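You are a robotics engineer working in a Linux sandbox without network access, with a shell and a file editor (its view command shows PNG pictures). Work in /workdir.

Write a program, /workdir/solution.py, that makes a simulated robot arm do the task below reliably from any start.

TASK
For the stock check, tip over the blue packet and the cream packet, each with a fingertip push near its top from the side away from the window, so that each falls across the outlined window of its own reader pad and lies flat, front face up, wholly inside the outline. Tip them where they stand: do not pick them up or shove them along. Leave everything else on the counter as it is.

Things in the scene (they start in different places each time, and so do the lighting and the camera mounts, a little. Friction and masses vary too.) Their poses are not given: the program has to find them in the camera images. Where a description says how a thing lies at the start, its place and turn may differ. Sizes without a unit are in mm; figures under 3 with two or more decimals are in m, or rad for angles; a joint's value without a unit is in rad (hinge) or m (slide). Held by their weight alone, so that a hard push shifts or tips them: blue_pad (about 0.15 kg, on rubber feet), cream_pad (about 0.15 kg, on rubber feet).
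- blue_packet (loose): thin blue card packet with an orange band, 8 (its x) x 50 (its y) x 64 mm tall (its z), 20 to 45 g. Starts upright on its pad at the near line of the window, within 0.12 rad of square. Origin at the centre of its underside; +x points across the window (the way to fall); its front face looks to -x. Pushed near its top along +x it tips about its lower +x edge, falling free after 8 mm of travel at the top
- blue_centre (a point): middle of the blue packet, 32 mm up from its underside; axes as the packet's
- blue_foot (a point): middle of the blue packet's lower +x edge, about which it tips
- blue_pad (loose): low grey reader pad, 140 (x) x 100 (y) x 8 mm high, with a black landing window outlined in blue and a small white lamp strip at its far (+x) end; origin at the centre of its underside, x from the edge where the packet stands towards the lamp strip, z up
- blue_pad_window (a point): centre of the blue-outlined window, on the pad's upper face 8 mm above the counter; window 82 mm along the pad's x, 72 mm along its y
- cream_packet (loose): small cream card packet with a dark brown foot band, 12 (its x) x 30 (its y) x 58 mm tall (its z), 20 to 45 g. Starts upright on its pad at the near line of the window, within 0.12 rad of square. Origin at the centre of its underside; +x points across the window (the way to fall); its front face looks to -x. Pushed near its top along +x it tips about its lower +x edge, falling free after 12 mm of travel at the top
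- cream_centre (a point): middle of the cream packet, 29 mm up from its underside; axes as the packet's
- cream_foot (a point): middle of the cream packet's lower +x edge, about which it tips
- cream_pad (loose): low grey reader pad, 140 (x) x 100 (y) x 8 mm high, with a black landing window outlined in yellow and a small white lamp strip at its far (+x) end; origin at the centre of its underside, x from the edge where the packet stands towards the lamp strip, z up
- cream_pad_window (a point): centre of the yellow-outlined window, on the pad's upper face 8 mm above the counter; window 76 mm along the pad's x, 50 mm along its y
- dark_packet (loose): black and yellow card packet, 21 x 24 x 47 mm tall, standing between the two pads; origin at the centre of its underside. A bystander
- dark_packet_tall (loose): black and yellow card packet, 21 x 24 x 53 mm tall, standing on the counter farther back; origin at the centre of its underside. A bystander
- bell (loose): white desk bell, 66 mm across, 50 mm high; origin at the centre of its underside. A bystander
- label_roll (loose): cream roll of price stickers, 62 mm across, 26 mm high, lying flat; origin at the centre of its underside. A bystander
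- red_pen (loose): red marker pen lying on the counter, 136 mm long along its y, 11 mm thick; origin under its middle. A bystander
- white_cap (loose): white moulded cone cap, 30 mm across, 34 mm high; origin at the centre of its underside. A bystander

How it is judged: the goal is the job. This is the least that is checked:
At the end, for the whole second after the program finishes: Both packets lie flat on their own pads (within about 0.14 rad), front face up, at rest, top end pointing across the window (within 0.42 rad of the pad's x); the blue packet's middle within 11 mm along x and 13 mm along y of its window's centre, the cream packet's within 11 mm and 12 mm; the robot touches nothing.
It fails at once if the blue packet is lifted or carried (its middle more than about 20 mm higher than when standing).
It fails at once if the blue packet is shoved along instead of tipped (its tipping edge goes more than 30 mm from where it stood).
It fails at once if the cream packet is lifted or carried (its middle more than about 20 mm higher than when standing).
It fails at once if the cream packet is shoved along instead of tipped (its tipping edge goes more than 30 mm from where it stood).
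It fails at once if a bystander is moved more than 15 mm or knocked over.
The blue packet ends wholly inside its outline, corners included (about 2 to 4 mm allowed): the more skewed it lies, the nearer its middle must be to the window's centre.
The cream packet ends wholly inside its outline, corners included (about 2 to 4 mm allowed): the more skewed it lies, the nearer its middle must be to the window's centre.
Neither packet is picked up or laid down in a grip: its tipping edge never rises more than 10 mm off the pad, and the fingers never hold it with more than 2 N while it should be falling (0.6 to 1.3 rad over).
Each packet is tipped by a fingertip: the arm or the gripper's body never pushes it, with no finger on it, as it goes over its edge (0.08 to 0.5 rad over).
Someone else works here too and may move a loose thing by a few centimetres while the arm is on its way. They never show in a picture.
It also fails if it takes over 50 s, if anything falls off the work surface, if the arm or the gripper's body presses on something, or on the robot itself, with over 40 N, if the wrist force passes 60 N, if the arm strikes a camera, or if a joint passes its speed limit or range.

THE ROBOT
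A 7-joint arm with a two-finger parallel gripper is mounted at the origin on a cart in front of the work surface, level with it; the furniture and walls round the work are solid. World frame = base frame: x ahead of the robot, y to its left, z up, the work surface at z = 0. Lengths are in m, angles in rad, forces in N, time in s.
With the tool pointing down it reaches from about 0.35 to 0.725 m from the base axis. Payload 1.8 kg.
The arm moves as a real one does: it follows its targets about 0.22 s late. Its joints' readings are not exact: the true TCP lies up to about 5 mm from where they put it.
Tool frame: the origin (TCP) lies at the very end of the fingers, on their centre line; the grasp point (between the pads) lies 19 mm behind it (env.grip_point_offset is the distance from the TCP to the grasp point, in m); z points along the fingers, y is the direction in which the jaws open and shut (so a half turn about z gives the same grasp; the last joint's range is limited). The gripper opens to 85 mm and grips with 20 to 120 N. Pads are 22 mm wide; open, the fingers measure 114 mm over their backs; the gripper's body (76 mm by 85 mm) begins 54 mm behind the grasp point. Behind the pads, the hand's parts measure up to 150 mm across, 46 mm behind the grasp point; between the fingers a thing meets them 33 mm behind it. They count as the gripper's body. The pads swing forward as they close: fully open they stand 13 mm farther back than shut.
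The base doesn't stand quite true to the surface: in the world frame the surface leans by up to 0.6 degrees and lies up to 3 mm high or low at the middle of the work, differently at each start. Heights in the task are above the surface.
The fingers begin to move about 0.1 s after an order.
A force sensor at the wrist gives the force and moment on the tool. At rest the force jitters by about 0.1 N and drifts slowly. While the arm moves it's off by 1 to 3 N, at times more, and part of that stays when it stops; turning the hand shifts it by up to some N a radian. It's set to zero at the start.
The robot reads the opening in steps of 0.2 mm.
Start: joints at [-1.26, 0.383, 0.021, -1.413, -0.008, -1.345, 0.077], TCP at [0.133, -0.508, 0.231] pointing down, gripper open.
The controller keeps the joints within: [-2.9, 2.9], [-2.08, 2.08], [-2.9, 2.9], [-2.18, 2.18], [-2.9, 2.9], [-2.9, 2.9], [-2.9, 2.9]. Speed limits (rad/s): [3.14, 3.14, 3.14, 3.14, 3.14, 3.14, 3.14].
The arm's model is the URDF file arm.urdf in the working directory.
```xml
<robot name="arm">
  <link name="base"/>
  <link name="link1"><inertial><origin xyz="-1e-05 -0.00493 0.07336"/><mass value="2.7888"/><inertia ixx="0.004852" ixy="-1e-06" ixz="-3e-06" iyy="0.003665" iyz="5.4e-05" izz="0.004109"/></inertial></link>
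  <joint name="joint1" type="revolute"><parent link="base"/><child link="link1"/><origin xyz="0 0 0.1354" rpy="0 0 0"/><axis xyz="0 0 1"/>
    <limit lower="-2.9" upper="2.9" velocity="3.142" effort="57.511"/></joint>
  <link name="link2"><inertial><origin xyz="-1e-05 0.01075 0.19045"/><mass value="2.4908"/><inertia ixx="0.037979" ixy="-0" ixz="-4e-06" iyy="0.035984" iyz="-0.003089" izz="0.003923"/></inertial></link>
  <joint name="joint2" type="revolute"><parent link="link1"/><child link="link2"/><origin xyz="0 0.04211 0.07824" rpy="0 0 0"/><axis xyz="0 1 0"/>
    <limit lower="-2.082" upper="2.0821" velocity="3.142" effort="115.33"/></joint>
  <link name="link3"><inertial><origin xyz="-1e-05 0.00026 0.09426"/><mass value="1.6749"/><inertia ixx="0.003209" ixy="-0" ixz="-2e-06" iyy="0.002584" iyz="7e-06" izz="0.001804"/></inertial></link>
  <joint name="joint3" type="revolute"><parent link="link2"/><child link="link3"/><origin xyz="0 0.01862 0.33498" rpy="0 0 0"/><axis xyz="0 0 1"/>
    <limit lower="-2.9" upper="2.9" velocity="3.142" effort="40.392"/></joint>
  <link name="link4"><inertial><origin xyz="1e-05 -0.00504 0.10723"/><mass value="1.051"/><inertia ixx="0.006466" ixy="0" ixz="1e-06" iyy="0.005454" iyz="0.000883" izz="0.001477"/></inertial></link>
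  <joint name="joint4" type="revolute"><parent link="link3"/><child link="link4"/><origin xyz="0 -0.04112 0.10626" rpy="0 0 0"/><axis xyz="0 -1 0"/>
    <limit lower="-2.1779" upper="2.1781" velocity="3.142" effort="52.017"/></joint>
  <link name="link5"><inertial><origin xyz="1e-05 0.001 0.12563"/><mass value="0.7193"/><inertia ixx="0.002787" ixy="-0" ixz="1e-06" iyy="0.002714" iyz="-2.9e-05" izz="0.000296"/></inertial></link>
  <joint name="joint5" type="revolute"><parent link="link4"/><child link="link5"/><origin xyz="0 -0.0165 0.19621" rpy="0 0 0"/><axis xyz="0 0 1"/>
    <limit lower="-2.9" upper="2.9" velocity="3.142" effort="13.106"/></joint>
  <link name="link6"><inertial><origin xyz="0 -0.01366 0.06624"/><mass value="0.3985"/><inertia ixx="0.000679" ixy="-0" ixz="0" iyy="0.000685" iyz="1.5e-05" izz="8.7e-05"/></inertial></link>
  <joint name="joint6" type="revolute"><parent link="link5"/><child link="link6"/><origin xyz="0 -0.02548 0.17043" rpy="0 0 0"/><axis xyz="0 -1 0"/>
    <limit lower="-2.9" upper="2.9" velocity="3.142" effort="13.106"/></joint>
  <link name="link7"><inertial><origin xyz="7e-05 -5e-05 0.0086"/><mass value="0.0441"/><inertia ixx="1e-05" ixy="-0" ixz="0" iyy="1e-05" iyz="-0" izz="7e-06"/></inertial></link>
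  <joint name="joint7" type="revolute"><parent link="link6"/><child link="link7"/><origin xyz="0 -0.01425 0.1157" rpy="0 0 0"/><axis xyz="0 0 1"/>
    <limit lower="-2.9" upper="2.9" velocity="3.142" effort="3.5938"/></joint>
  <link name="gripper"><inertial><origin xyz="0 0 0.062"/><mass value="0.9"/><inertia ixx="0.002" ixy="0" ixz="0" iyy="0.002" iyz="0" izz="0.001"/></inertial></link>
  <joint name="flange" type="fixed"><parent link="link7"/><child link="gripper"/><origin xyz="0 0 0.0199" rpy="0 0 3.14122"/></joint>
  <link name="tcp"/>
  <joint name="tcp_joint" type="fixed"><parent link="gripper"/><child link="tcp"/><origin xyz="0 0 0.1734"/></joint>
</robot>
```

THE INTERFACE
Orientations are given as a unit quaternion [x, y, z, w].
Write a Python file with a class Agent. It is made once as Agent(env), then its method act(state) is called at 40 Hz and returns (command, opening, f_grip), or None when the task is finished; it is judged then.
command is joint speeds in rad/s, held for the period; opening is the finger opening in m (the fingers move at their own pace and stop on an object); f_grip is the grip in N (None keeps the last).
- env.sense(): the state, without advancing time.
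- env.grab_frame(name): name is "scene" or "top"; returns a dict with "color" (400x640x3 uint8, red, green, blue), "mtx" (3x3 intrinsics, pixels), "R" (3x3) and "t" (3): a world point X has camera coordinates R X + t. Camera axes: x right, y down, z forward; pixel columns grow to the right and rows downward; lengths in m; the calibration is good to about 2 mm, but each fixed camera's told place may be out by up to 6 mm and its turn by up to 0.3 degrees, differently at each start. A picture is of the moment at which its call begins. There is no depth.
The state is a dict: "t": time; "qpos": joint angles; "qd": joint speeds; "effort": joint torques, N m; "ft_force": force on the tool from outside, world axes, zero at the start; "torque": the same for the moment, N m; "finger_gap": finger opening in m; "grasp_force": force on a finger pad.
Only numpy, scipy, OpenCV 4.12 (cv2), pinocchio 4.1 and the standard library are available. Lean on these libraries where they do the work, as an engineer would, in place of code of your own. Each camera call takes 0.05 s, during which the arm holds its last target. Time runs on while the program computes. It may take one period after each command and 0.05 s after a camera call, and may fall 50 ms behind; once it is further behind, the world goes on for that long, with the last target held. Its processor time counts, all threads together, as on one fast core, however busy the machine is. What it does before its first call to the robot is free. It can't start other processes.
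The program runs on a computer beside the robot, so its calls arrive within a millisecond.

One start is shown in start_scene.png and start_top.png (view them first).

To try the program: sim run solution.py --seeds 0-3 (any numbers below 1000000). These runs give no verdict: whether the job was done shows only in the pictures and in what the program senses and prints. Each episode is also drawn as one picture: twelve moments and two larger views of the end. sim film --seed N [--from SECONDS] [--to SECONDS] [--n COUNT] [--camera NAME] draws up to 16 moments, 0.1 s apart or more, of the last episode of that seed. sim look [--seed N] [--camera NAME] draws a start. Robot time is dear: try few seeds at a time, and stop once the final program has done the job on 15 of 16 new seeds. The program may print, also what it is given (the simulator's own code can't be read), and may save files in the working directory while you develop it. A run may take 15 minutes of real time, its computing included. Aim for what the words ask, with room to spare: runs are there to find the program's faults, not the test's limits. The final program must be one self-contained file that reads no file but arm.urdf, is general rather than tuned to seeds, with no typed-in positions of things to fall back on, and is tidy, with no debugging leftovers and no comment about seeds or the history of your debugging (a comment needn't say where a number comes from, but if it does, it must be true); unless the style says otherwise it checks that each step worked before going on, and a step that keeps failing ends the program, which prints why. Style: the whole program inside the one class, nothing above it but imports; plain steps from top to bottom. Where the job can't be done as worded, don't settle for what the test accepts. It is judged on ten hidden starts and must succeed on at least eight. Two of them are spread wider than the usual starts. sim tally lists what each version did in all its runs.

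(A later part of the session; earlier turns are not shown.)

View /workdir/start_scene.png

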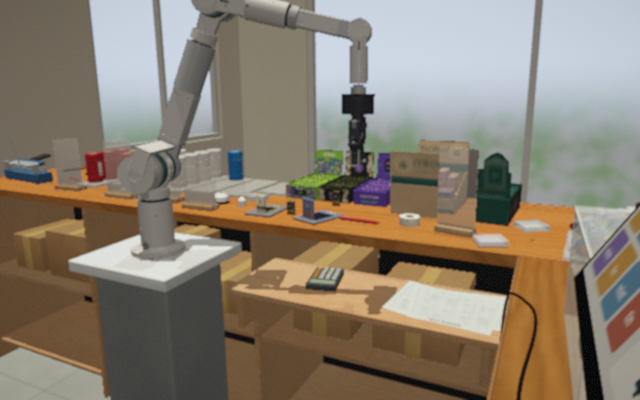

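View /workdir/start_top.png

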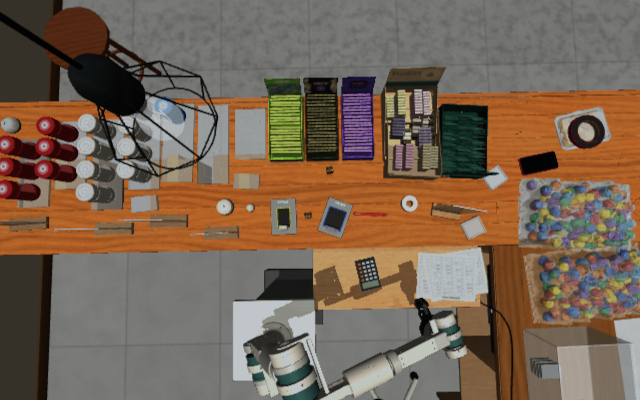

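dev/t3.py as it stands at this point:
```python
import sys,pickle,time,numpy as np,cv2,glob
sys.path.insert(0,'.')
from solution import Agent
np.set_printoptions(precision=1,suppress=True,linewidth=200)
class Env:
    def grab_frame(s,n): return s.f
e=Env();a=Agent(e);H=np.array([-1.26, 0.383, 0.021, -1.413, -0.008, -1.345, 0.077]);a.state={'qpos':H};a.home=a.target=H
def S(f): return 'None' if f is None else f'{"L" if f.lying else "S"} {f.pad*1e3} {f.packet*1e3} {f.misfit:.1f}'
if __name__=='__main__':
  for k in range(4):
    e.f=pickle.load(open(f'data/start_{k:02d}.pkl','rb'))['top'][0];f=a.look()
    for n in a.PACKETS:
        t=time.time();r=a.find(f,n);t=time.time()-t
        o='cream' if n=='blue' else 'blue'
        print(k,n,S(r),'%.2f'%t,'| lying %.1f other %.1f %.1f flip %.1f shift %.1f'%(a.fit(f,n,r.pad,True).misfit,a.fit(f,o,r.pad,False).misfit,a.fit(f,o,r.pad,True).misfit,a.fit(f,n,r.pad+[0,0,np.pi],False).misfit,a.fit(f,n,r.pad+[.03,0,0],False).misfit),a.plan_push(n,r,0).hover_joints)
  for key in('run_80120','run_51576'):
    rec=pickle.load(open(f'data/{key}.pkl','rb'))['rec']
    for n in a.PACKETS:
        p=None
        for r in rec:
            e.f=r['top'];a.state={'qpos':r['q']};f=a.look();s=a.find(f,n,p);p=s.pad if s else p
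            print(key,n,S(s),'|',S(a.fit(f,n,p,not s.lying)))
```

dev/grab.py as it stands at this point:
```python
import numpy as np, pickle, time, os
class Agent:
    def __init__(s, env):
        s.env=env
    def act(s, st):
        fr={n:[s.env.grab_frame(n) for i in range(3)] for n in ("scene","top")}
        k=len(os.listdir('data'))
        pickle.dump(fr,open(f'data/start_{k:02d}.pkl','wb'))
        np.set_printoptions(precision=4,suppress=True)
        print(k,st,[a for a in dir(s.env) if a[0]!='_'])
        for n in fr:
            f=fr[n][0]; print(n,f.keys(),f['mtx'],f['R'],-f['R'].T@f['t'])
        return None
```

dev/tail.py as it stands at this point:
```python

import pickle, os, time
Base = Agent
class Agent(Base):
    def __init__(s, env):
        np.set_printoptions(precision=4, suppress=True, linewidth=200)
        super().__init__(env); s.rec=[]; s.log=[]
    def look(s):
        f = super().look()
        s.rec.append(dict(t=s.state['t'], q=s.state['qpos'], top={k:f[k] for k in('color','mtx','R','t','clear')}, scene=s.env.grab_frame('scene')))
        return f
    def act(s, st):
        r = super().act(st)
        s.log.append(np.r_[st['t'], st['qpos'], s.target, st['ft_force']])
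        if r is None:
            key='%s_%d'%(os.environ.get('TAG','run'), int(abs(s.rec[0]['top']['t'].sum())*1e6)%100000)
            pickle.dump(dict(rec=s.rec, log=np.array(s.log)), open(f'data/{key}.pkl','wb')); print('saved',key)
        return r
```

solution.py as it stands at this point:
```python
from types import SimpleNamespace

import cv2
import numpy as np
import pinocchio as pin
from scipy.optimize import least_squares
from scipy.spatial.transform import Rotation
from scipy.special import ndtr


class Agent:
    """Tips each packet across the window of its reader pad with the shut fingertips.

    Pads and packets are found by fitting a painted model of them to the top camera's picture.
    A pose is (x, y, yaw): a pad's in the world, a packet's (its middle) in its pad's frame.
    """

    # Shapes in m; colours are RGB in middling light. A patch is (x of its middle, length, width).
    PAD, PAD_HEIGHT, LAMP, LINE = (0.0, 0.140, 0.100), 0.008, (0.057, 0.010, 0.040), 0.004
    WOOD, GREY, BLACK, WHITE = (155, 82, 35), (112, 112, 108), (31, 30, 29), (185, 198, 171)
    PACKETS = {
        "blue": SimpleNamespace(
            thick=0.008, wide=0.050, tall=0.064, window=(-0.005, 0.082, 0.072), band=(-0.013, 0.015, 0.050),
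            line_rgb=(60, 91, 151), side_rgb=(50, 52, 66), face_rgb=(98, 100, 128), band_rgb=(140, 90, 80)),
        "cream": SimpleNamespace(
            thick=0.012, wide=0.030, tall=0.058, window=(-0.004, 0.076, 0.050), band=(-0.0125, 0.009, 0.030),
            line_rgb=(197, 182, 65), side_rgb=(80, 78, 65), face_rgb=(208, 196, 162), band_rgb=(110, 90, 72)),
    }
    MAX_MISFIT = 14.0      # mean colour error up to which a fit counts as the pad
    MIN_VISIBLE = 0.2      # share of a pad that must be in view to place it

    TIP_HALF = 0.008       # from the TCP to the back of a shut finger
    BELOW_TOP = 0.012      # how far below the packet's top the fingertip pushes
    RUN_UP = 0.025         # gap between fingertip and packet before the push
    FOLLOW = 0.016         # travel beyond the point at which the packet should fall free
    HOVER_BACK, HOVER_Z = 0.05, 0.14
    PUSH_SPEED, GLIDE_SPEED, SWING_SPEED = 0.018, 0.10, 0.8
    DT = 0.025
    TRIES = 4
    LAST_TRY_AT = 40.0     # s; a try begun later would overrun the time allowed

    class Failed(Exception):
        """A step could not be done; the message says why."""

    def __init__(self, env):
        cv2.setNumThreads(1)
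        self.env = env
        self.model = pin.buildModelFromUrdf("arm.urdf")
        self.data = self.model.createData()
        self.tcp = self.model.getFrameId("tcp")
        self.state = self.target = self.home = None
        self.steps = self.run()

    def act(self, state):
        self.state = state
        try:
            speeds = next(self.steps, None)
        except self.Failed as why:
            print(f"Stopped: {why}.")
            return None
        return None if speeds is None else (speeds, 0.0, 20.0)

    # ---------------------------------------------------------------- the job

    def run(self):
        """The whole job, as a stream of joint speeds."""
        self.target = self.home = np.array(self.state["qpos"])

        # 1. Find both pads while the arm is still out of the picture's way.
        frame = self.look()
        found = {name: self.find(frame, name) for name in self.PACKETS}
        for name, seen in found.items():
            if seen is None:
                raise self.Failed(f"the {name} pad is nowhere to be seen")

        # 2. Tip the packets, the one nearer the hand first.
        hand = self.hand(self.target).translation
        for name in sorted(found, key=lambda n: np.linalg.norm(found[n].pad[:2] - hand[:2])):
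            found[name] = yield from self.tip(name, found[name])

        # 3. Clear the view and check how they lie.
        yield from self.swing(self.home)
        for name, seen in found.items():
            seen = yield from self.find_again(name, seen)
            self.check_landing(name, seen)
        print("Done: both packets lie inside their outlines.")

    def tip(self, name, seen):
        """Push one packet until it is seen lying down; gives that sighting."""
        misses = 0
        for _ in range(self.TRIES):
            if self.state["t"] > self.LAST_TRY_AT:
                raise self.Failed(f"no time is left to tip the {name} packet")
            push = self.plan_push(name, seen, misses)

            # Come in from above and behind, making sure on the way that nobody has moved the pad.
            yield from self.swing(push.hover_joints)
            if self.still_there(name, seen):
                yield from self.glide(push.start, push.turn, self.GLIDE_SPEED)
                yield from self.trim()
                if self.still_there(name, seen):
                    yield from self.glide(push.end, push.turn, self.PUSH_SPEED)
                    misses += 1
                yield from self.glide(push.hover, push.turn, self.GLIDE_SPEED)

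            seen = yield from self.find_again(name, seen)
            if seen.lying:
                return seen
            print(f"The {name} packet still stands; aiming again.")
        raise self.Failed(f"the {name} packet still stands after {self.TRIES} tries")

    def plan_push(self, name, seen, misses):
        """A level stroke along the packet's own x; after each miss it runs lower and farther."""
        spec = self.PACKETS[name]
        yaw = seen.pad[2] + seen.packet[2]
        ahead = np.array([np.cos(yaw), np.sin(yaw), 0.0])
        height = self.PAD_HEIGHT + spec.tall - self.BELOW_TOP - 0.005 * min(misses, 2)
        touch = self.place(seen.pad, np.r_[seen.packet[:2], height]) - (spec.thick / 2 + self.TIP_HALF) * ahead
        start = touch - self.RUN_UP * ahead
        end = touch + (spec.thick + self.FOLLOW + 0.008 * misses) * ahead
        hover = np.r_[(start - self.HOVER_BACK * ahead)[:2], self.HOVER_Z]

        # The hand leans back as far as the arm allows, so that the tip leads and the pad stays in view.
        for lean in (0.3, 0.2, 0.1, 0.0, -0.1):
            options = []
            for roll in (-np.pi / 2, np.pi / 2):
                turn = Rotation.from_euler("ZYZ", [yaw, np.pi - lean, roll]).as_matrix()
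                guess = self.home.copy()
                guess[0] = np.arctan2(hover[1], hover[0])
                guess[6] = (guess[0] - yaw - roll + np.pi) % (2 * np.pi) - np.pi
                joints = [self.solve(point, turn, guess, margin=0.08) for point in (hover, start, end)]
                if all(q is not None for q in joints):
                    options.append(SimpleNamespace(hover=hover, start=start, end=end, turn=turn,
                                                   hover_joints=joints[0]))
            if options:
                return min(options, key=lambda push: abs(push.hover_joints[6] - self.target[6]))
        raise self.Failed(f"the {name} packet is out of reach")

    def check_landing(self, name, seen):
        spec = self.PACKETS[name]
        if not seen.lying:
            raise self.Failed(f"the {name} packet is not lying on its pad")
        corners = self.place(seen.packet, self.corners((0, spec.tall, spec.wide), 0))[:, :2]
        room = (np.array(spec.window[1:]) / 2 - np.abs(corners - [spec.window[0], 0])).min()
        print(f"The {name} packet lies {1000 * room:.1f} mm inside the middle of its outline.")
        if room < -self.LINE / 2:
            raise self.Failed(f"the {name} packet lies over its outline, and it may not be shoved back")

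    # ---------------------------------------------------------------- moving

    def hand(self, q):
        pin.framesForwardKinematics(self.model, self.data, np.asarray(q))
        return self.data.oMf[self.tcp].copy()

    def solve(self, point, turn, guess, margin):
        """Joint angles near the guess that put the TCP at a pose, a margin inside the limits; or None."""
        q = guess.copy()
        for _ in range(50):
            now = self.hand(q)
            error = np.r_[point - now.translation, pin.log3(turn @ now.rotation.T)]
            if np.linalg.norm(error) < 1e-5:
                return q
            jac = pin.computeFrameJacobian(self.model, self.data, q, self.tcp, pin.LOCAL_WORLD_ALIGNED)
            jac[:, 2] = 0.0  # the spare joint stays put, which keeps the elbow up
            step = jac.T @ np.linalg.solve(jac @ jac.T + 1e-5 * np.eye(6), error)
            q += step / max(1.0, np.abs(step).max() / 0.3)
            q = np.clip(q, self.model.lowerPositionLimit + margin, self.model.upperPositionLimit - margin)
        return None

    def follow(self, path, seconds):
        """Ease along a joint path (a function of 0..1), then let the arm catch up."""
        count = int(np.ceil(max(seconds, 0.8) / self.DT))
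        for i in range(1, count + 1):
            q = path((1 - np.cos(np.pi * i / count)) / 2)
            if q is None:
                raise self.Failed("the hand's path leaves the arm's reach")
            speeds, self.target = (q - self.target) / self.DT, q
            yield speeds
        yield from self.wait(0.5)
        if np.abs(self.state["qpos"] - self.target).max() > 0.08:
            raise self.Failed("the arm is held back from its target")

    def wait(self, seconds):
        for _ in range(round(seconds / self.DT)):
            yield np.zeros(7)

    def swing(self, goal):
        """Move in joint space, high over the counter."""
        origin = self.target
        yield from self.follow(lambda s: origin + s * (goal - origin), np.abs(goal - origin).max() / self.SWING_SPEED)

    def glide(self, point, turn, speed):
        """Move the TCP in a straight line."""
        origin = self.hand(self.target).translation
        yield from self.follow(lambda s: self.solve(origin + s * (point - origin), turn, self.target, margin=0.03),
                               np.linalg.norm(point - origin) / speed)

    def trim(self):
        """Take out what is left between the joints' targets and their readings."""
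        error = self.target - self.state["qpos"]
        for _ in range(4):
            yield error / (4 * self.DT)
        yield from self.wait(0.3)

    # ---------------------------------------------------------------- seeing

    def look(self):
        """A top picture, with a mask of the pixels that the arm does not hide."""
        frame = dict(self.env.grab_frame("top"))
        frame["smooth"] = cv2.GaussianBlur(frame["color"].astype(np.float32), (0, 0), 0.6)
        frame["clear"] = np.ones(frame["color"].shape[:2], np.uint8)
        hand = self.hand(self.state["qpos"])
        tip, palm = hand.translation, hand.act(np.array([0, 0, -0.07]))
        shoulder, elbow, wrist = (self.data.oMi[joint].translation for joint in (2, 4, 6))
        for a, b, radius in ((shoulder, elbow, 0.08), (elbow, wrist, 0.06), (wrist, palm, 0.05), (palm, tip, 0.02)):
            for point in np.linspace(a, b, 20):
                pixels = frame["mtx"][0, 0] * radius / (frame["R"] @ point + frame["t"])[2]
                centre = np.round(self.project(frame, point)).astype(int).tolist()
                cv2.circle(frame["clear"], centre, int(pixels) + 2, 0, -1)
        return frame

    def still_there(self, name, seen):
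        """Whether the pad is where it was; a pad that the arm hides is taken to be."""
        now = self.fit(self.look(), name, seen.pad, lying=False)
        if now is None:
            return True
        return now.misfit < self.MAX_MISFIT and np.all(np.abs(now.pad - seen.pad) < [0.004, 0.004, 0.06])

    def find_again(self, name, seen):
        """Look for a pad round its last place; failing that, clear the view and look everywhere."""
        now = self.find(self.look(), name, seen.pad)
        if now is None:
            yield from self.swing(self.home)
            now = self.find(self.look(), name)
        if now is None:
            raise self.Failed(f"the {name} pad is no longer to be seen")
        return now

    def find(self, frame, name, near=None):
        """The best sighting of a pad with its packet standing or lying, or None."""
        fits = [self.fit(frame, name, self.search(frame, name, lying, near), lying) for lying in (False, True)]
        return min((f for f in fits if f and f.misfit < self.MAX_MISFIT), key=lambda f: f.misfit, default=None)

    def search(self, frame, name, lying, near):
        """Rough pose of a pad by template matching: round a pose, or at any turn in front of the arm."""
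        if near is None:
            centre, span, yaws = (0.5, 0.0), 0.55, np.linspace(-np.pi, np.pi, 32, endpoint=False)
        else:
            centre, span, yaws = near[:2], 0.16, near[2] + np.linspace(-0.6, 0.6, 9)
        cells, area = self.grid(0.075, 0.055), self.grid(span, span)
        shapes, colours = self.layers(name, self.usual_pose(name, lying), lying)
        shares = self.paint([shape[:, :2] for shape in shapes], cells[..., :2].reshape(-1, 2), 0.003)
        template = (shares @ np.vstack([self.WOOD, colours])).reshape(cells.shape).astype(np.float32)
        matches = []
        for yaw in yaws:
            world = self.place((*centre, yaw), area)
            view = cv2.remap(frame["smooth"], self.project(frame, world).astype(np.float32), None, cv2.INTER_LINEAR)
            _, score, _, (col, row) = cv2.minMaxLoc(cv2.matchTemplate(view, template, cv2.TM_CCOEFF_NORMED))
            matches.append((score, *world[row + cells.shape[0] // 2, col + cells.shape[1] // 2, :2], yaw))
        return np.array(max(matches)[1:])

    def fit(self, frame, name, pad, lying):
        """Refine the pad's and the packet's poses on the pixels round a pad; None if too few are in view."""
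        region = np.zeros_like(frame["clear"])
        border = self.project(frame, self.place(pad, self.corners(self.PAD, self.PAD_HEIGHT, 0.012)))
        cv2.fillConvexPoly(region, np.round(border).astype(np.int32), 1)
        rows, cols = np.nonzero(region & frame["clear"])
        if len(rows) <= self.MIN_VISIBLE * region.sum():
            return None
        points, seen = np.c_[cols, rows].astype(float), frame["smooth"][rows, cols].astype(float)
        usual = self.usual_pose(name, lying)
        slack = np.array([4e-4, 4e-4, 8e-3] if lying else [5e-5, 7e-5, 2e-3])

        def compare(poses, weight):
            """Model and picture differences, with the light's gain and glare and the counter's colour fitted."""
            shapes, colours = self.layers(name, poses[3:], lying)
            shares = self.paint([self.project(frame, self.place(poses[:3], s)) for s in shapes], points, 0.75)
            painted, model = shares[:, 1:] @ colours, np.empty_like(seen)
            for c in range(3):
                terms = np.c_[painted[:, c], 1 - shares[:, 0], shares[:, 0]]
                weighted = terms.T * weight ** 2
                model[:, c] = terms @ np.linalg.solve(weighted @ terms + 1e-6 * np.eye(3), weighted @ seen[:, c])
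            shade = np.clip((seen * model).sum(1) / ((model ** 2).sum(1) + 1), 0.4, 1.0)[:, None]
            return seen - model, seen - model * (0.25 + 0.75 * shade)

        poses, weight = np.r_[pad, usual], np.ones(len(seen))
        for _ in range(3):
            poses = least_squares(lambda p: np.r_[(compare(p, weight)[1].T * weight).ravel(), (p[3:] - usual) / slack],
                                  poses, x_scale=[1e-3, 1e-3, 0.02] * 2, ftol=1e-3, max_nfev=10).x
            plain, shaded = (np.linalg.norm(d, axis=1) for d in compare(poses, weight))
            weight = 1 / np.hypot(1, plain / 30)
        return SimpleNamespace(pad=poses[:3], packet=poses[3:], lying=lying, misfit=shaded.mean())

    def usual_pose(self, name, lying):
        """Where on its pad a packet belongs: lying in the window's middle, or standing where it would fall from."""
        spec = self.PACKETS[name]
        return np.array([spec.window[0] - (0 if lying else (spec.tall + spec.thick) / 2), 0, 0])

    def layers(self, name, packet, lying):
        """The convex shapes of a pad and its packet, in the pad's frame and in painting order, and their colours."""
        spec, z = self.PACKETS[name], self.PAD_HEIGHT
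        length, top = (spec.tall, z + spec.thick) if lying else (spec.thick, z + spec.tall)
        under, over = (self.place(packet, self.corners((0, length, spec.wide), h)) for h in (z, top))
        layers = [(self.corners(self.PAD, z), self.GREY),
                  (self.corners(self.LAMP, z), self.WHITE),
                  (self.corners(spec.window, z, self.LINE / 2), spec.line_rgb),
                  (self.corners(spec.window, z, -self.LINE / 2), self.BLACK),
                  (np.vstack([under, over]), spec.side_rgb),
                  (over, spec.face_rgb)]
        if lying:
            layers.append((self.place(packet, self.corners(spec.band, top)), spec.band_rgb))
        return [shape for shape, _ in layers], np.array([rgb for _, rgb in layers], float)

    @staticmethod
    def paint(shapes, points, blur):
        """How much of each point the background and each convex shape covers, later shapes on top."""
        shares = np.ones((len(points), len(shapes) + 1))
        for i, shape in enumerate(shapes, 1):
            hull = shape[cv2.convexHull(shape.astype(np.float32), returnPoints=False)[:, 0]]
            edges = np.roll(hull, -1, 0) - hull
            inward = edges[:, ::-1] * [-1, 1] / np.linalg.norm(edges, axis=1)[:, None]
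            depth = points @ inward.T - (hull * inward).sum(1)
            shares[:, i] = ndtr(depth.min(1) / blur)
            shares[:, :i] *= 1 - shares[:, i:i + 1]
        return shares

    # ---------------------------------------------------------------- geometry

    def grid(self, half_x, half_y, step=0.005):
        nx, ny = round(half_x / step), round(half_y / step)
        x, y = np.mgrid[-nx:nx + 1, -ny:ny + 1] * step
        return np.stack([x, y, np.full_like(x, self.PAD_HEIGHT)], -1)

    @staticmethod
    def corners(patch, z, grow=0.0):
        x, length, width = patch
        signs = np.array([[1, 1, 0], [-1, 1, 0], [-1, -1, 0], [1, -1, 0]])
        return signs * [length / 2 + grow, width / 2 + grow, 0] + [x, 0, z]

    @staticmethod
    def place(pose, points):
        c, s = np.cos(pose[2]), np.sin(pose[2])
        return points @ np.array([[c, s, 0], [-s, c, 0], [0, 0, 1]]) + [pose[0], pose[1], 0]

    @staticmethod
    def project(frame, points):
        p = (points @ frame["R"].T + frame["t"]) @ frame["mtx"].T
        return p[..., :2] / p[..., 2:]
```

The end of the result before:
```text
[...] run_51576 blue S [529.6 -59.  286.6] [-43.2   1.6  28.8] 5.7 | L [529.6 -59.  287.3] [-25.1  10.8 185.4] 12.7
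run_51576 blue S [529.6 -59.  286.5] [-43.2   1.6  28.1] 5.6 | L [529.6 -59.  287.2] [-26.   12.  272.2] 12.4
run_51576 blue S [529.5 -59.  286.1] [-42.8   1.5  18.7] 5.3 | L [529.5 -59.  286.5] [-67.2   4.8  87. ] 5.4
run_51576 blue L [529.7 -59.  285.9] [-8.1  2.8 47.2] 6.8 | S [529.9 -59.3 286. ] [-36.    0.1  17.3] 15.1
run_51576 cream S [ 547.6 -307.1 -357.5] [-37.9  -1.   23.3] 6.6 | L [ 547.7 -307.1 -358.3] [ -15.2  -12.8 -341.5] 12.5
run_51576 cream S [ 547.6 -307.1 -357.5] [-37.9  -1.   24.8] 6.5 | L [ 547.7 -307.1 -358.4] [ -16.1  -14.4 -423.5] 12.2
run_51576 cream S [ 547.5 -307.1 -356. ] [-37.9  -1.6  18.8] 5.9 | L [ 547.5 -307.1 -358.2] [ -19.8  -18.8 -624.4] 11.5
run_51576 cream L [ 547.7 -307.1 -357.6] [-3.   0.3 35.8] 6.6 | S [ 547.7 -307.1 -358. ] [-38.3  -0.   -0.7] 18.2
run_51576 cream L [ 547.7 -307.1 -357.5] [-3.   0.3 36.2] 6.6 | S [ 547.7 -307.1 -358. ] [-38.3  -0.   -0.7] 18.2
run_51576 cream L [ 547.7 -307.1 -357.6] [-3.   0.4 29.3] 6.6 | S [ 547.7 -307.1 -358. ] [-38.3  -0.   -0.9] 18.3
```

```bash
cd /workdir; python3 - <<'E'
s=open('solution.py').read()
s=s.replace("[4e-4, 4e-4, 8e-3] if lying else [5e-5, 7e-5, 2e-3]","[3e-4, 3e-4, 6e-3] if lying else [1e-4, 1.5e-4, 4e-3]")
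s=s.replace("    MIN_VISIBLE = 0.2      # share of a pad that must be in view to place it\n","")
s=s.replace("MAX_MISFIT = 14.0 ","MAX_MISFIT = 15.0 ")
s=s.replace("self.fit(self.look(), name, seen.pad, lying=False)","self.fit(self.look(), name, seen.pad, lying=False, in_view=0.2)")
s=s.replace("def fit(self, frame, name, pad, lying):","def fit(self, frame, name, pad, lying, in_view=0.7):")
s=s.replace("self.MIN_VISIBLE *","in_view *").replace("None if too few are in view","None if too small a share is in view")
open('solution.py','w').write(s)
E
cat > dev/t4.py <<'E'
from t3 import *
base=pickle.load(open('data/start_00.pkl','rb'))['top'][0]
import builtins,solution
def mx(m,*k,**kw):
    if isinstance(m,list) and not k and not kw and isinstance(m[0],tuple):
        b=builtins.max(m); o=builtins.max(x for x in m if np.hypot(x[1]-b[1],x[2]-b[2])>.03 or np.cos(x[3]-b[3])<.7); sc.append('%.2f/%.2f'%(b[0],o[0]))
    return builtins.max(m,*k,**kw)
solution.max=mx
for i in range(1,13):
    e.f=dict(base,color=cv2.imread(f'pics/look_{i}.png')[...,::-1].copy());f=a.look()
    for n in a.PACKETS:
        sc=[];r=a.find(f,n);print(i,n,S(r),sc)
E
OMP_NUM_THREADS=1 python3 dev/t4.py
```

```text
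1 blue S [ 499.   -89.8 -622.8] [-40.9   3.8  -5.1] 7.7 ['0.95/0.92', '0.62/0.56']
1 cream S [ 477.1 -332.7 -476.1] [-37.    5.4  79.6] 9.7 ['0.88/0.84', '0.36/0.36']
2 blue S [ 533.8 -368.4 -325. ] [-36.8  -0.7  -8.3] 11.2 ['0.89/0.85', '0.64/0.54']
2 cream S [ 473.7    6.4 -689.4] [-36.6   6.8 -68.8] 12.0 ['0.88/0.83', '0.37/0.35']
3 blue S [ 463.7   -1.8 -231.8] [ -43.5   -1.3 -147.1] 7.6 ['0.93/0.86', '0.64/0.52']
3 cream S [ 446.6 -273.  -293. ] [-36.6   1.6 -70. ] 8.9 ['0.88/0.82', '0.34/0.34']
4 blue S [ 502.7 -141.    60.7] [-45.2  -1.8 -49.3] 6.2 ['0.94/0.89', '0.66/0.58']
4 cream S [ 572.5 -358.   147.6] [-37.5  -2.9  35. ] 6.7 ['0.88/0.83', '0.37/0.36']
5 blue S [ 453.8 -350.9  399.5] [-41.7   0.5  51.1] 10.1 ['0.93/0.90', '0.62/0.56']
5 cream S [ 527.4 -119.4  681.2] [-39.8   3.  106.5] 14.7 ['0.84/0.83', '0.36/0.35']
6 blue S [ 536.6 -300.5  389.5] [ -39.3   -3.  -118.4] 11.6 ['0.90/0.79', '0.61/0.44']
6 cream S [486.9 -39.5 585.6] [-35.4   6.  -10.8] 13.7 ['0.81/0.78', '0.36/0.36']
7 blue S [ 462.2 -345.1 -184.9] [-38.2   1.   75.4] 9.8 ['0.94/0.87', '0.62/0.52']
7 cream S [ 533.4 -106.9  408.1] [-38.6   1.7  54.3] 9.5 ['0.93/0.85', '0.39/0.35']
8 blue S [ 528.   -48.2 -740.7] [-39.1   2.2  -0.3] 7.0 ['0.94/0.86', '0.62/0.50']
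8 cream S [ 482.4 -423.3 -579.3] [-37.8  -0.3  46. ] 7.4 ['0.83/0.74', '0.39/0.36']
9 blue S [ 398.4 -403.6  -33.6] [-41.   -0.6 -45.4] 9.5 ['0.93/0.87', '0.67/0.56']
9 cream S [ 438.2 -130.3 -468.6] [-36.   -0.5 -81.6] 9.0 ['0.89/0.83', '0.38/0.34']
10 blue S [ 575.7 -211.9 -361. ] [-40.1  -1.5 -68. ] 6.6 ['0.93/0.85', '0.70/0.54']
10 cream S [ 485.1   15.4 -742.3] [-40.3   2.7  14.3] 6.7 ['0.87/0.81', '0.38/0.37']
11 blue S [ 522.6 -213.9  548.7] [-39.4   0.5  33.8] 7.1 ['0.97/0.90', '0.63/0.54']
11 cream S [437.1  23.3 323.6] [-35.3   0.1 -71.4] 6.6 ['0.89/0.82', '0.36/0.35']
12 blue S [ 537.9 -260.8  399.2] [-40.6   0.1  16. ] 8.3 ['0.94/0.89', '0.66/0.58']
12 cream S [  534.7   -79.  -2603.2] [-37.2   1.   57.6] 13.6 ['0.82/0.82', '0.36/0.35']
```

```bash
cd /workdir; python3 - <<'E'
s=open('solution.py').read()
s=s.replace("""        fits = [self.fit(frame, name, self.search(frame, name, lying, near), lying) for lying in (False, True)]
""","""        fits = []
        for lying in (False, True):
            rough = self.search(frame, name, lying, near)
            fits.append(self.fit(frame, name, rough, lying))
            if near is None:  # a pad looks much the same back to front
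                fits.append(self.fit(frame, name, rough - [0, 0, np.copysign(np.pi, rough[2])], lying))
""")
s=s.replace("""            shade = np.clip((seen * model).sum(1) / ((model ** 2).sum(1) + 1), 0.4, 1.0)[:, None]
            return seen - model, seen - model * (0.25 + 0.75 * shade)
""","""            model = np.minimum(model, 255)
            shade = np.clip((seen * model).sum(1) / ((model ** 2).sum(1) + 1), 0.4, 1.0)[:, None]
            return (seen - model) / light, (seen - model * (0.25 + 0.75 * shade)) / light
""")
s=s.replace("""        usual = self.usual_pose(name, lying)
        slack""","""        light = np.percentile(frame["smooth"][region > 0].mean(1), 75) / np.mean(self.GREY) + 1e-3
        usual = self.usual_pose(name, lying)
        slack""")
open('solution.py','w').write(s)
E
cat > dev/t5.py <<'E'
from t3 import *
F=[]
for k in range(4):
    e.f=pickle.load(open(f'data/start_{k:02d}.pkl','rb'))['top'][0];f=a.look()
    for n in a.PACKETS: F.append((f,n,a.find(f,n)))
def ev(name=None): return np.mean([a.fit(f,n,r.pad,False).misfit for f,n,r in F if name in(None,n)]).round(3)
for n,sp in a.PACKETS.items():
    w=sp.window
    for i in range(3):
        o=[]
        for d in(-2,-1,-.5,0,.5,1,2):
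            v=list(w);v[i]+=d/1e3;sp.window=tuple(v);o.append(float(ev(n)))
        sp.window=w;print(n,i,o)
for L in(.003,.004,.005): a.LINE=L;print(L,ev('blue'),ev('cream'))
E
OMP_NUM_THREADS=1 python3 dev/t5.py; OMP_NUM_THREADS=1 python3 dev/t4.py
```

```text
blue 0 [7.133, 6.758, 6.613, 6.546, 6.561, 6.667, 7.061]
blue 1 [6.7, 6.584, 6.552, 6.546, 6.562, 6.6, 6.753]
blue 2 [6.984, 6.705, 6.601, 6.546, 6.546, 6.6, 6.829]
cream 0 [6.539, 6.258, 6.15, 6.095, 6.124, 6.231, 6.601]
cream 1 [6.199, 6.12, 6.099, 6.095, 6.114, 6.161, 6.311]
cream 2 [6.431, 6.188, 6.114, 6.095, 6.147, 6.272, 6.663]
0.003 6.594 6.3
0.004 6.546 6.095
0.005 6.853 6.476
1 blue S [ 499.   -89.8 -622.9] [-40.9   3.6  -4.9] 6.7 ['0.95/0.92', '0.62/0.56']
1 cream S [ 477.1 -332.7 -476.2] [-37.    5.   83.8] 7.9 ['0.88/0.84', '0.36/0.36']
2 blue S [ 533.7 -368.4 -324.8] [-36.8  -0.6  -9.1] 9.8 ['0.89/0.85', '0.64/0.54']
2 cream S [ 473.7    6.3 -688.9] [-36.7   4.2 -51.8] 9.9 ['0.88/0.83', '0.37/0.35']
3 blue S [ 463.7   -1.8 -231.8] [ -43.5   -1.2 -147.3] 7.9 ['0.93/0.86', '0.64/0.52']
3 cream S [ 446.6 -273.  -292.8] [-36.6   1.6 -67.3] 8.1 ['0.88/0.82', '0.34/0.34']
4 blue S [ 502.7 -141.    60.7] [-45.2  -1.8 -48.8] 6.7 ['0.94/0.89', '0.66/0.58']
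4 cream S [ 572.5 -358.   147.6] [-37.5  -2.9  35.5] 7.0 ['0.88/0.83', '0.37/0.36']
5 blue S [ 453.8 -350.9  399.8] [-41.6   0.4  41.4] 7.8 ['0.93/0.90', '0.62/0.56']
5 cream S [ 527.5 -119.4  680.6] [-39.9   2.9 102.3] 10.2 ['0.84/0.83', '0.36/0.35']
6 blue S [ 536.6 -300.5  389.3] [ -39.4   -2.9 -115.5] 10.2 ['0.90/0.79', '0.61/0.44']
6 cream S [486.9 -39.5 584.9] [-35.6   6.   -8.8] 10.6 ['0.81/0.78', '0.36/0.36']
7 blue S [ 462.2 -345.1 -184.9] [-38.2   0.7  72.3] 8.7 ['0.94/0.87', '0.62/0.52']
7 cream S [ 533.4 -106.9  408. ] [-38.6   1.7  52.7] 8.4 ['0.93/0.85', '0.39/0.35']
8 blue S [ 528.   -48.2 -740.6] [-39.    2.1  -2. ] 8.5 ['0.94/0.86', '0.62/0.50']
8 cream S [ 482.4 -423.3 -579.5] [-37.8  -0.3  46.9] 8.9 ['0.83/0.74', '0.39/0.36']
9 blue S [ 398.4 -403.6  -33.6] [-41.1  -0.6 -44.9] 9.1 ['0.93/0.87', '0.67/0.56']
9 cream S [ 438.2 -130.3 -468.5] [-36.   -0.4 -79.3] 8.1 ['0.89/0.83', '0.38/0.34']
10 blue S [ 575.7 -211.9 -361. ] [-40.1  -1.5 -67.6] 6.3 ['0.93/0.85', '0.70/0.54']
10 cream S [ 485.1   15.4 -742.3] [-40.3   2.7  14. ] 6.2 ['0.87/0.81', '0.38/0.37']
11 blue S [ 522.6 -213.9  548.7] [-39.4   0.5  33.6] 6.9 ['0.97/0.90', '0.63/0.54']
11 cream S [437.1  23.3 323.5] [-35.3   0.1 -70.5] 6.3 ['0.89/0.82', '0.36/0.35']
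12 blue S [ 537.9 -260.8  398.9] [-40.6   0.2  15.8] 6.4 ['0.94/0.89', '0.66/0.58']
12 cream S [534.6 -78.9 538.1] [-36.4   5.1  59.3] 7.9 ['0.82/0.82', '0.36/0.35']
```

```bash
cd /workdir; python3 - <<'E'
s=open('solution.py').read()
s=s.replace("""        light = np.percentile(frame["smooth"][region > 0].mean(1), 75) / np.mean(self.GREY) + 1e-3
""","")
a=s.index("        def compare(");b=s.index("    def usual_pose")
s=s[:a]+'''        def compare(poses, weight):
            """Picture less model, plainly and with shadows mostly forgiven, and the strength of the light."""
            shapes, colours = self.layers(name, poses[3:], lying)
            shares = self.paint([self.project(frame, self.place(poses[:3], s)) for s in shapes], points, 0.75)
            painted, model, light = shares[:, 1:] @ colours, np.empty_like(seen), np.empty(3)
            for c in range(3):  # per channel: the light's gain, its glare and the counter's colour
                terms = np.c_[painted[:, c], 1 - shares[:, 0], shares[:, 0]]
                weighted = terms.T * weight ** 2
                factors = np.linalg.solve(weighted @ terms + 1e-6 * np.eye(3), weighted @ seen[:, c])
                model[:, c], light[c] = np.minimum(terms @ factors, 255), factors[0]
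            shade = np.clip((seen * model).sum(1) / ((model ** 2).sum(1) + 1), 0.4, 1.0)[:, None]
            return seen - model, seen - model * (0.25 + 0.75 * shade), max(light.mean(), 1e-3)

        poses, weight = np.r_[pad, usual], np.ones(len(seen))
        for _ in range(3):
            poses = least_squares(lambda p: np.r_[(compare(p, weight)[1].T * weight).ravel(), (p[3:] - usual) / slack],
                                  poses, x_scale=[1e-3, 1e-3, 0.02] * 2, ftol=1e-3, max_nfev=10).x
            plain, forgiven, light = compare(poses, weight)
            weight = 1 / np.hypot(1, np.linalg.norm(plain, axis=1) / 30)
        misfit = np.linalg.norm(forgiven, axis=1).mean() / light
        return SimpleNamespace(pad=poses[:3], packet=poses[3:], lying=lying, misfit=misfit)

'''+s[b:]
open('solution.py','w').write(s)
t=open('dev/tail.py').read()
t=t.replace("    def act(s, st):","""    def show(s,tag,n,f):
        print('  %.1f'%s.state['t'],tag,n,None if f is None else f'{"L" if f.lying else "S"} {np.round(f.pad*1e3,1)} {np.round(f.packet*1e3,1)} {f.misfit:.1f}'); return f
    def find(s,fr,n,near=None): return s.show('find',n,super().find(fr,n,near))
    def fit(s,fr,n,p,lying,in_view=.7):
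        r=super().fit(fr,n,p,lying,in_view)
        if in_view<.5: s.show('check %s'%np.round(1e3*(s.hand(s.state['qpos']).translation-s.hand(s.target).translation),1),n,r)
        return r
    def act(s, st):""")
open('dev/tail.py','w').write(t)
E
OMP_NUM_THREADS=1 python3 dev/t4.py | cut -c1-70;OMP_NUM_THREADS=1 python3 dev/t3.py | head -8; cat solution.py dev/tail.py > dev/rec.py; sim run dev/rec.py --seeds 2-5
```

```text
1 blue S [ 499.   -89.8 -622.8] [-40.9   3.8  -5.1] 6.3 ['0.95/0.92', 
1 cream S [ 477.1 -332.7 -476.1] [-37.    5.4  79.6] 8.4 ['0.88/0.84',
2 blue S [ 533.8 -368.4 -325. ] [-36.8  -0.7  -8.3] 10.3 ['0.89/0.85',
2 cream S [ 473.7    6.4 -689.4] [-36.6   6.8 -68.8] 11.4 ['0.88/0.83'
3 blue S [ 463.7   -1.8 -231.8] [ -43.5   -1.3 -147.1] 8.7 ['0.93/0.86
3 cream S [ 446.6 -273.  -293. ] [-36.6   1.6 -70. ] 10.5 ['0.88/0.82'
4 blue S [ 502.7 -141.    60.7] [-45.2  -1.8 -49.3] 7.5 ['0.94/0.89', 
4 cream S [ 572.5 -358.   147.6] [-37.5  -2.9  35. ] 8.3 ['0.88/0.83',
5 blue S [ 453.8 -350.9  399.5] [-41.7   0.5  51.2] 7.5 ['0.93/0.90', 
5 cream S [ 527.4 -119.4  681.2] [-39.8   3.  106.4] 11.7 ['0.84/0.83'
6 blue S [ 536.6 -300.5  389.5] [ -39.3   -3.  -118.4] 9.8 ['0.90/0.79
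6 cream S [486.9 -39.5 585.6] [-35.4   6.  -10.8] 11.8 ['0.81/0.78', '
7 blue S [ 462.2 -345.1 -184.9] [-38.2   1.   75.4] 9.4 ['0.94/0.87', 
7 cream S [ 533.4 -106.9  408.1] [-38.6   1.7  54.3] 9.8 ['0.93/0.85',
8 blue S [ 528.   -48.2 -740.7] [-39.1   2.2  -0.3] 7.9 ['0.94/0.86', 
8 cream S [ 482.4 -423.3 -579.3] [-37.8  -0.3  46. ] 8.3 ['0.83/0.74',
9 blue S [ 398.4 -403.6  -33.6] [-41.   -0.6 -45.4] 10.4 ['0.93/0.87',
9 cream S [ 438.2 -130.3 -468.6] [-36.   -0.5 -81.6] 9.9 ['0.89/0.83',
10 blue S [ 575.7 -211.9 -361. ] [-40.1  -1.5 -68. ] 7.8 ['0.93/0.85',
10 cream S [ 485.1   15.4 -742.3] [-40.3   2.7  14.3] 7.7 ['0.87/0.81'
11 blue S [ 522.6 -213.9  548.7] [-39.4   0.5  33.8] 6.6 ['0.97/0.90',
11 cream S [437.1  23.3 323.6] [-35.3   0.1 -71.4] 6.2 ['0.89/0.82', '
12 blue S [ 537.9 -260.8  399.2] [-40.6   0.1  16. ] 8.2 ['0.94/0.89',
12 cream S [534.6 -79.  538.4] [-36.4   5.4  67.1] 10.6 ['0.82/0.82', 
0 blue S [529.6 -59.  286.7] [-43.5   2.5  42.8] 5.9 2.17 | lying 13.7 other 18.3 42.5 flip 11.6 shift 9.4 [-0.3  0.1  0.  -2.1  0.3 -0.7  0.8]
0 cream S [ 547.6 -307.1 -357.5] [-37.8  -1.9  34.5] 6.8 1.88 | lying 14.0 other 30.4 37.4 flip 13.0 shift 6.4 [-0.5  0.2  0.  -1.9  0.1 -0.7  1.3]
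1 blue S [ 454.9 -346.1  123.4] [-44.1   0.7 -10.5] 7.6 1.89 | lying 14.8 other 21.8 27292.4 flip 13.4 shift 8.7 [-0.9  0.3  0.  -1.8  0.3 -0.9  0.3]
1 cream S [ 526.9 -128.4 -509.1] [-41.4   4.8 -25.7] 8.6 1.62 | lying 15.1 other 25.5 41.1 flip 12.3 shift 39503.2 [ 0.   0.1  0.  -2.1 -0.2 -0.8 -0.9]
2 blue S [ 482.2   20.4 -727.3] [-40.1   1.4  45.4] 5.7 1.41 | lying 13.3 other 18.1 24753.5 flip 13.4 shift 39990.9 [ 0.4  0.2  0.  -2.  -0.1 -0.9 -0.4]
2 cream S [ 463.2 -229.2  340. ] [-42.6   3.2  69.1] 5.4 1.87 | lying 12.2 other 28.0 36.6 flip 12.4 shift 10.2 [-0.8  0.2  0.  -1.9  0.3 -0.9  0.2]
3 blue S [ 567.8  -90.7 -612. ] [-42.1   1.5 -40.1] 7.2 1.75 | lying 13.9 other 20.1 28.8 flip 13.3 shift 41308.7 [ 0.2  0.2  0.  -2.  -0.3 -0.8 -0.5]
3 cream S [ 461.9 -394.9 -669.6] [-39.   -1.   80.5] 5.7 1.40 | lying 17.8 other 27.7 37.4 flip 13.5 shift 5.5 [-0.7  0.2  0.  -2.   0.  -0.7  1.5]
seed 2: ran (27.23 s, 3.01 s of it while the program computed)
  peaks (forces smoothed over 0.04 s; joint_speed as a share of its limit): {'wrist_N': 1.37, 'joint_speed': 0.4}
  printed:
      0.0 find blue S [ 567.8  -90.7 -612. ] [-42.1   1.5 -40. ] 7.1
      0.0 find cream S [ 461.9 -394.9 -669.6] [-39.   -1.   79.8] 5.7
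      4.6 check [-1.7 -4.5  4.2] cream S [ 461.9 -394.9 -669.6] [-39.  -1.  80.] 5.6
      6.6 check [ 0.5 -2.4  1.4] cream S [ 461.9 -394.9 -668.4] [-39.2  -1.1  47.8] 7.2
      12.0 find cream L [ 461.8 -394.8 -670.2] [ -3.1   3.7 118.3] 5.9
      14.3 check [ 0.1 -0.6  0. ] blue S [ 567.8  -90.7 -612.1] [-42.1   1.5 -40.2] 7.3
      16.3 check [ 0.4  1.2 -0.1] blue S [ 567.6  -90.5 -612.9] [ -43.3    0.9 -157.1] 11.2
      21.4 find blue L [ 567.9  -90.6 -613.5] [ -4.6   1.  -16.1] 8.2
      25.4 find blue L [ 567.9  -90.6 -613.6] [ -4.6   0.9 -15.8] 8.0
    The blue packet lies 8.2 mm inside the middle of its outline.
      25.4 find cream L [ 461.8 -394.8 -670.2] [ -3.1   3.7 117.8] 5.8
    The cream packet lies 3.0 mm inside the middle of its outline.
    Done: both packets lie inside their outlines.
    saved run_98314
seed 3: ran (25.38 s, 3.68 s of it while the program computed)
  peaks (forces smoothed over 0.04 s; joint_speed as a share of its limit): {'wrist_N': 1.86, 'joint_speed': 0.41}
  printed:
      0.0 find blue S [ 454.9 -346.1  123.5] [-44.1   0.6 -10.1] 7.6
      0.0 find cream S [ 526.8 -128.4 -509.2] [-41.4   4.8 -25.7] 8.6
      4.1 check [-5.  -4.4  0.4] blue S [ 454.9 -346.1  123.5] [-44.1   0.9 -10. ] 7.5
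      6.1 check [-1.  -0.9 -0.2] blue S [ 454.6 -346.1  122.1] [-46.7   0.1 -80.7] 7.6
      11.3 find blue L [ 454.8 -346.2  123. ] [ -7.7  -0.3 -26.3] 11.8
      13.6 check [-0.1  0.5 -0.4] cream S [ 526.8 -128.3 -508.5] [-41.5   1.2 -45.3] 9.1
      15.6 check [ 0.2 -0.  -0.2] cream S [ 526.5 -128.1 -510.6] [-44.8   0.9 -34.9] 8.5
      21.1 find cream L [ 526.7 -128.5 -507.5] [ -1.4   1.5 -76.7] 14.1
      23.4 find blue L [ 454.8 -346.2  123.1] [ -7.7  -0.3 -27.2] 11.8
    The blue packet lies 5.6 mm inside the middle of its outline.
      23.4 find cream L [ 526.7 -128.5 -507.9] [ -1.5   1.5 -80. ] 13.5
    The cream packet lies 5.4 mm inside the middle of its outline.
    Done: both packets lie inside their outlines.
    saved run_74679
seed 4: ran (27.12 s, 2.92 s of it while the program computed)
  peaks (forces smoothed over 0.04 s; joint_speed as a share of its limit): {'wrist_N': 1.2, 'joint_speed': 0.39}
  printed:
      0.0 find blue S [ 539.2  -94.2 -635.1] [-42.3   3.4   4.4] 6.2
      0.0 find cream S [ 514.1 -336.8 -491.2] [-38.6   4.5  78.9] 8.4
      4.2 check [-0.6 -3.   4.1] cream S [ 514.1 -336.8 -491.4] [-38.5   4.3  77.8] 8.6
      6.3 check [ 1.2 -1.6  1.4] cream S [ 513.8 -336.7 -491.1] [-38.3   2.2  78.7] 8.0
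      11.8 find cream L [ 513.8 -336.8 -492.4] [ -2.    8.5 102.6] 10.8
      14.2 check [ 0.2  0.6 -0.3] blue S [ 539.2  -94.2 -634.6] [-42.2   3.5   4.2] 6.6
      16.1 check [ 0.9 -0.3  0.3] blue S [ 539.  -94. -633.] [-43.    3.4  -0.9] 6.5
      21.2 find blue L [ 539.1  -94.2 -633.5] [ -5.2   2.6 -13. ] 8.2
      25.2 find blue L [ 539.2  -94.2 -633.7] [ -5.2   2.5 -12.1] 7.9
    The blue packet lies 8.1 mm inside the middle of its outline.
      25.2 find cream L [ 513.9 -336.8 -492.3] [ -2.1   8.5 101.4] 10.5
    The cream packet lies -1.3 mm inside the middle of its outline.
    Done: both packets lie inside their outlines.
    saved run_80165
seed 5: ran (25.93 s, 2.86 s of it while the program computed)
  peaks (forces smoothed over 0.04 s; joint_speed as a share of its limit): {'wrist_N': 1.54, 'joint_speed': 0.41}
  printed:
      0.0 find blue S [ 557.1 -369.6 -326. ] [-38.3  -1.2  -0.3] 8.0
      0.0 find cream S [ 496.2   12.8 -687.3] [-38.9   5.1 -67.5] 9.0
      4.1 check [-1.4 -5.3  2. ] blue S [ 557.1 -369.6 -325.5] [-38.4  -1.2   1.9] 7.9
      6.0 check [ 1.  -2.5  1.2] blue S [ 556.2 -369.4 -320.1] [-39.4  -1.1 -47.8] 7.6
      11.1 find blue L [ 557.1 -369.6 -325.2] [ -2.6   0.5 -22. ] 10.4
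      13.6 check [ 0.   0.6 -0.4] cream S [ 496.2   12.8 -687.3] [-38.9   3.7 -51.6] 9.2
      15.6 check [ 0.   0.2 -0.2] cream S [ 496.    13.1 -686.6] [-39.1   4.1 -32.6] 10.3
      21.0 find cream L [ 496.1   12.8 -687.1] [-1.6  2.9 -9.8] 12.6
      24.0 find blue L [ 557.1 -369.6 -325.3] [ -2.7   0.4 -23.5] 10.3
    The blue packet lies 6.1 mm inside the middle of its outline.
      24.0 find cream L [ 496.1   12.8 -686.9] [-1.6  2.7 -8.2] 12.4
    The cream packet lies 6.5 mm inside the middle of its outline.
    Done: both packets lie inside their outlines.
    saved run_85178
seed 2 drawn, picture: /workdir/pics/film_10_2.png
seed 3 drawn, picture: /workdir/pics/film_10_3.png
seed 4 drawn, picture: /workdir/pics/film_10_4.png
seed 5 drawn, picture: /workdir/pics/film_10_5.png
4 run
```

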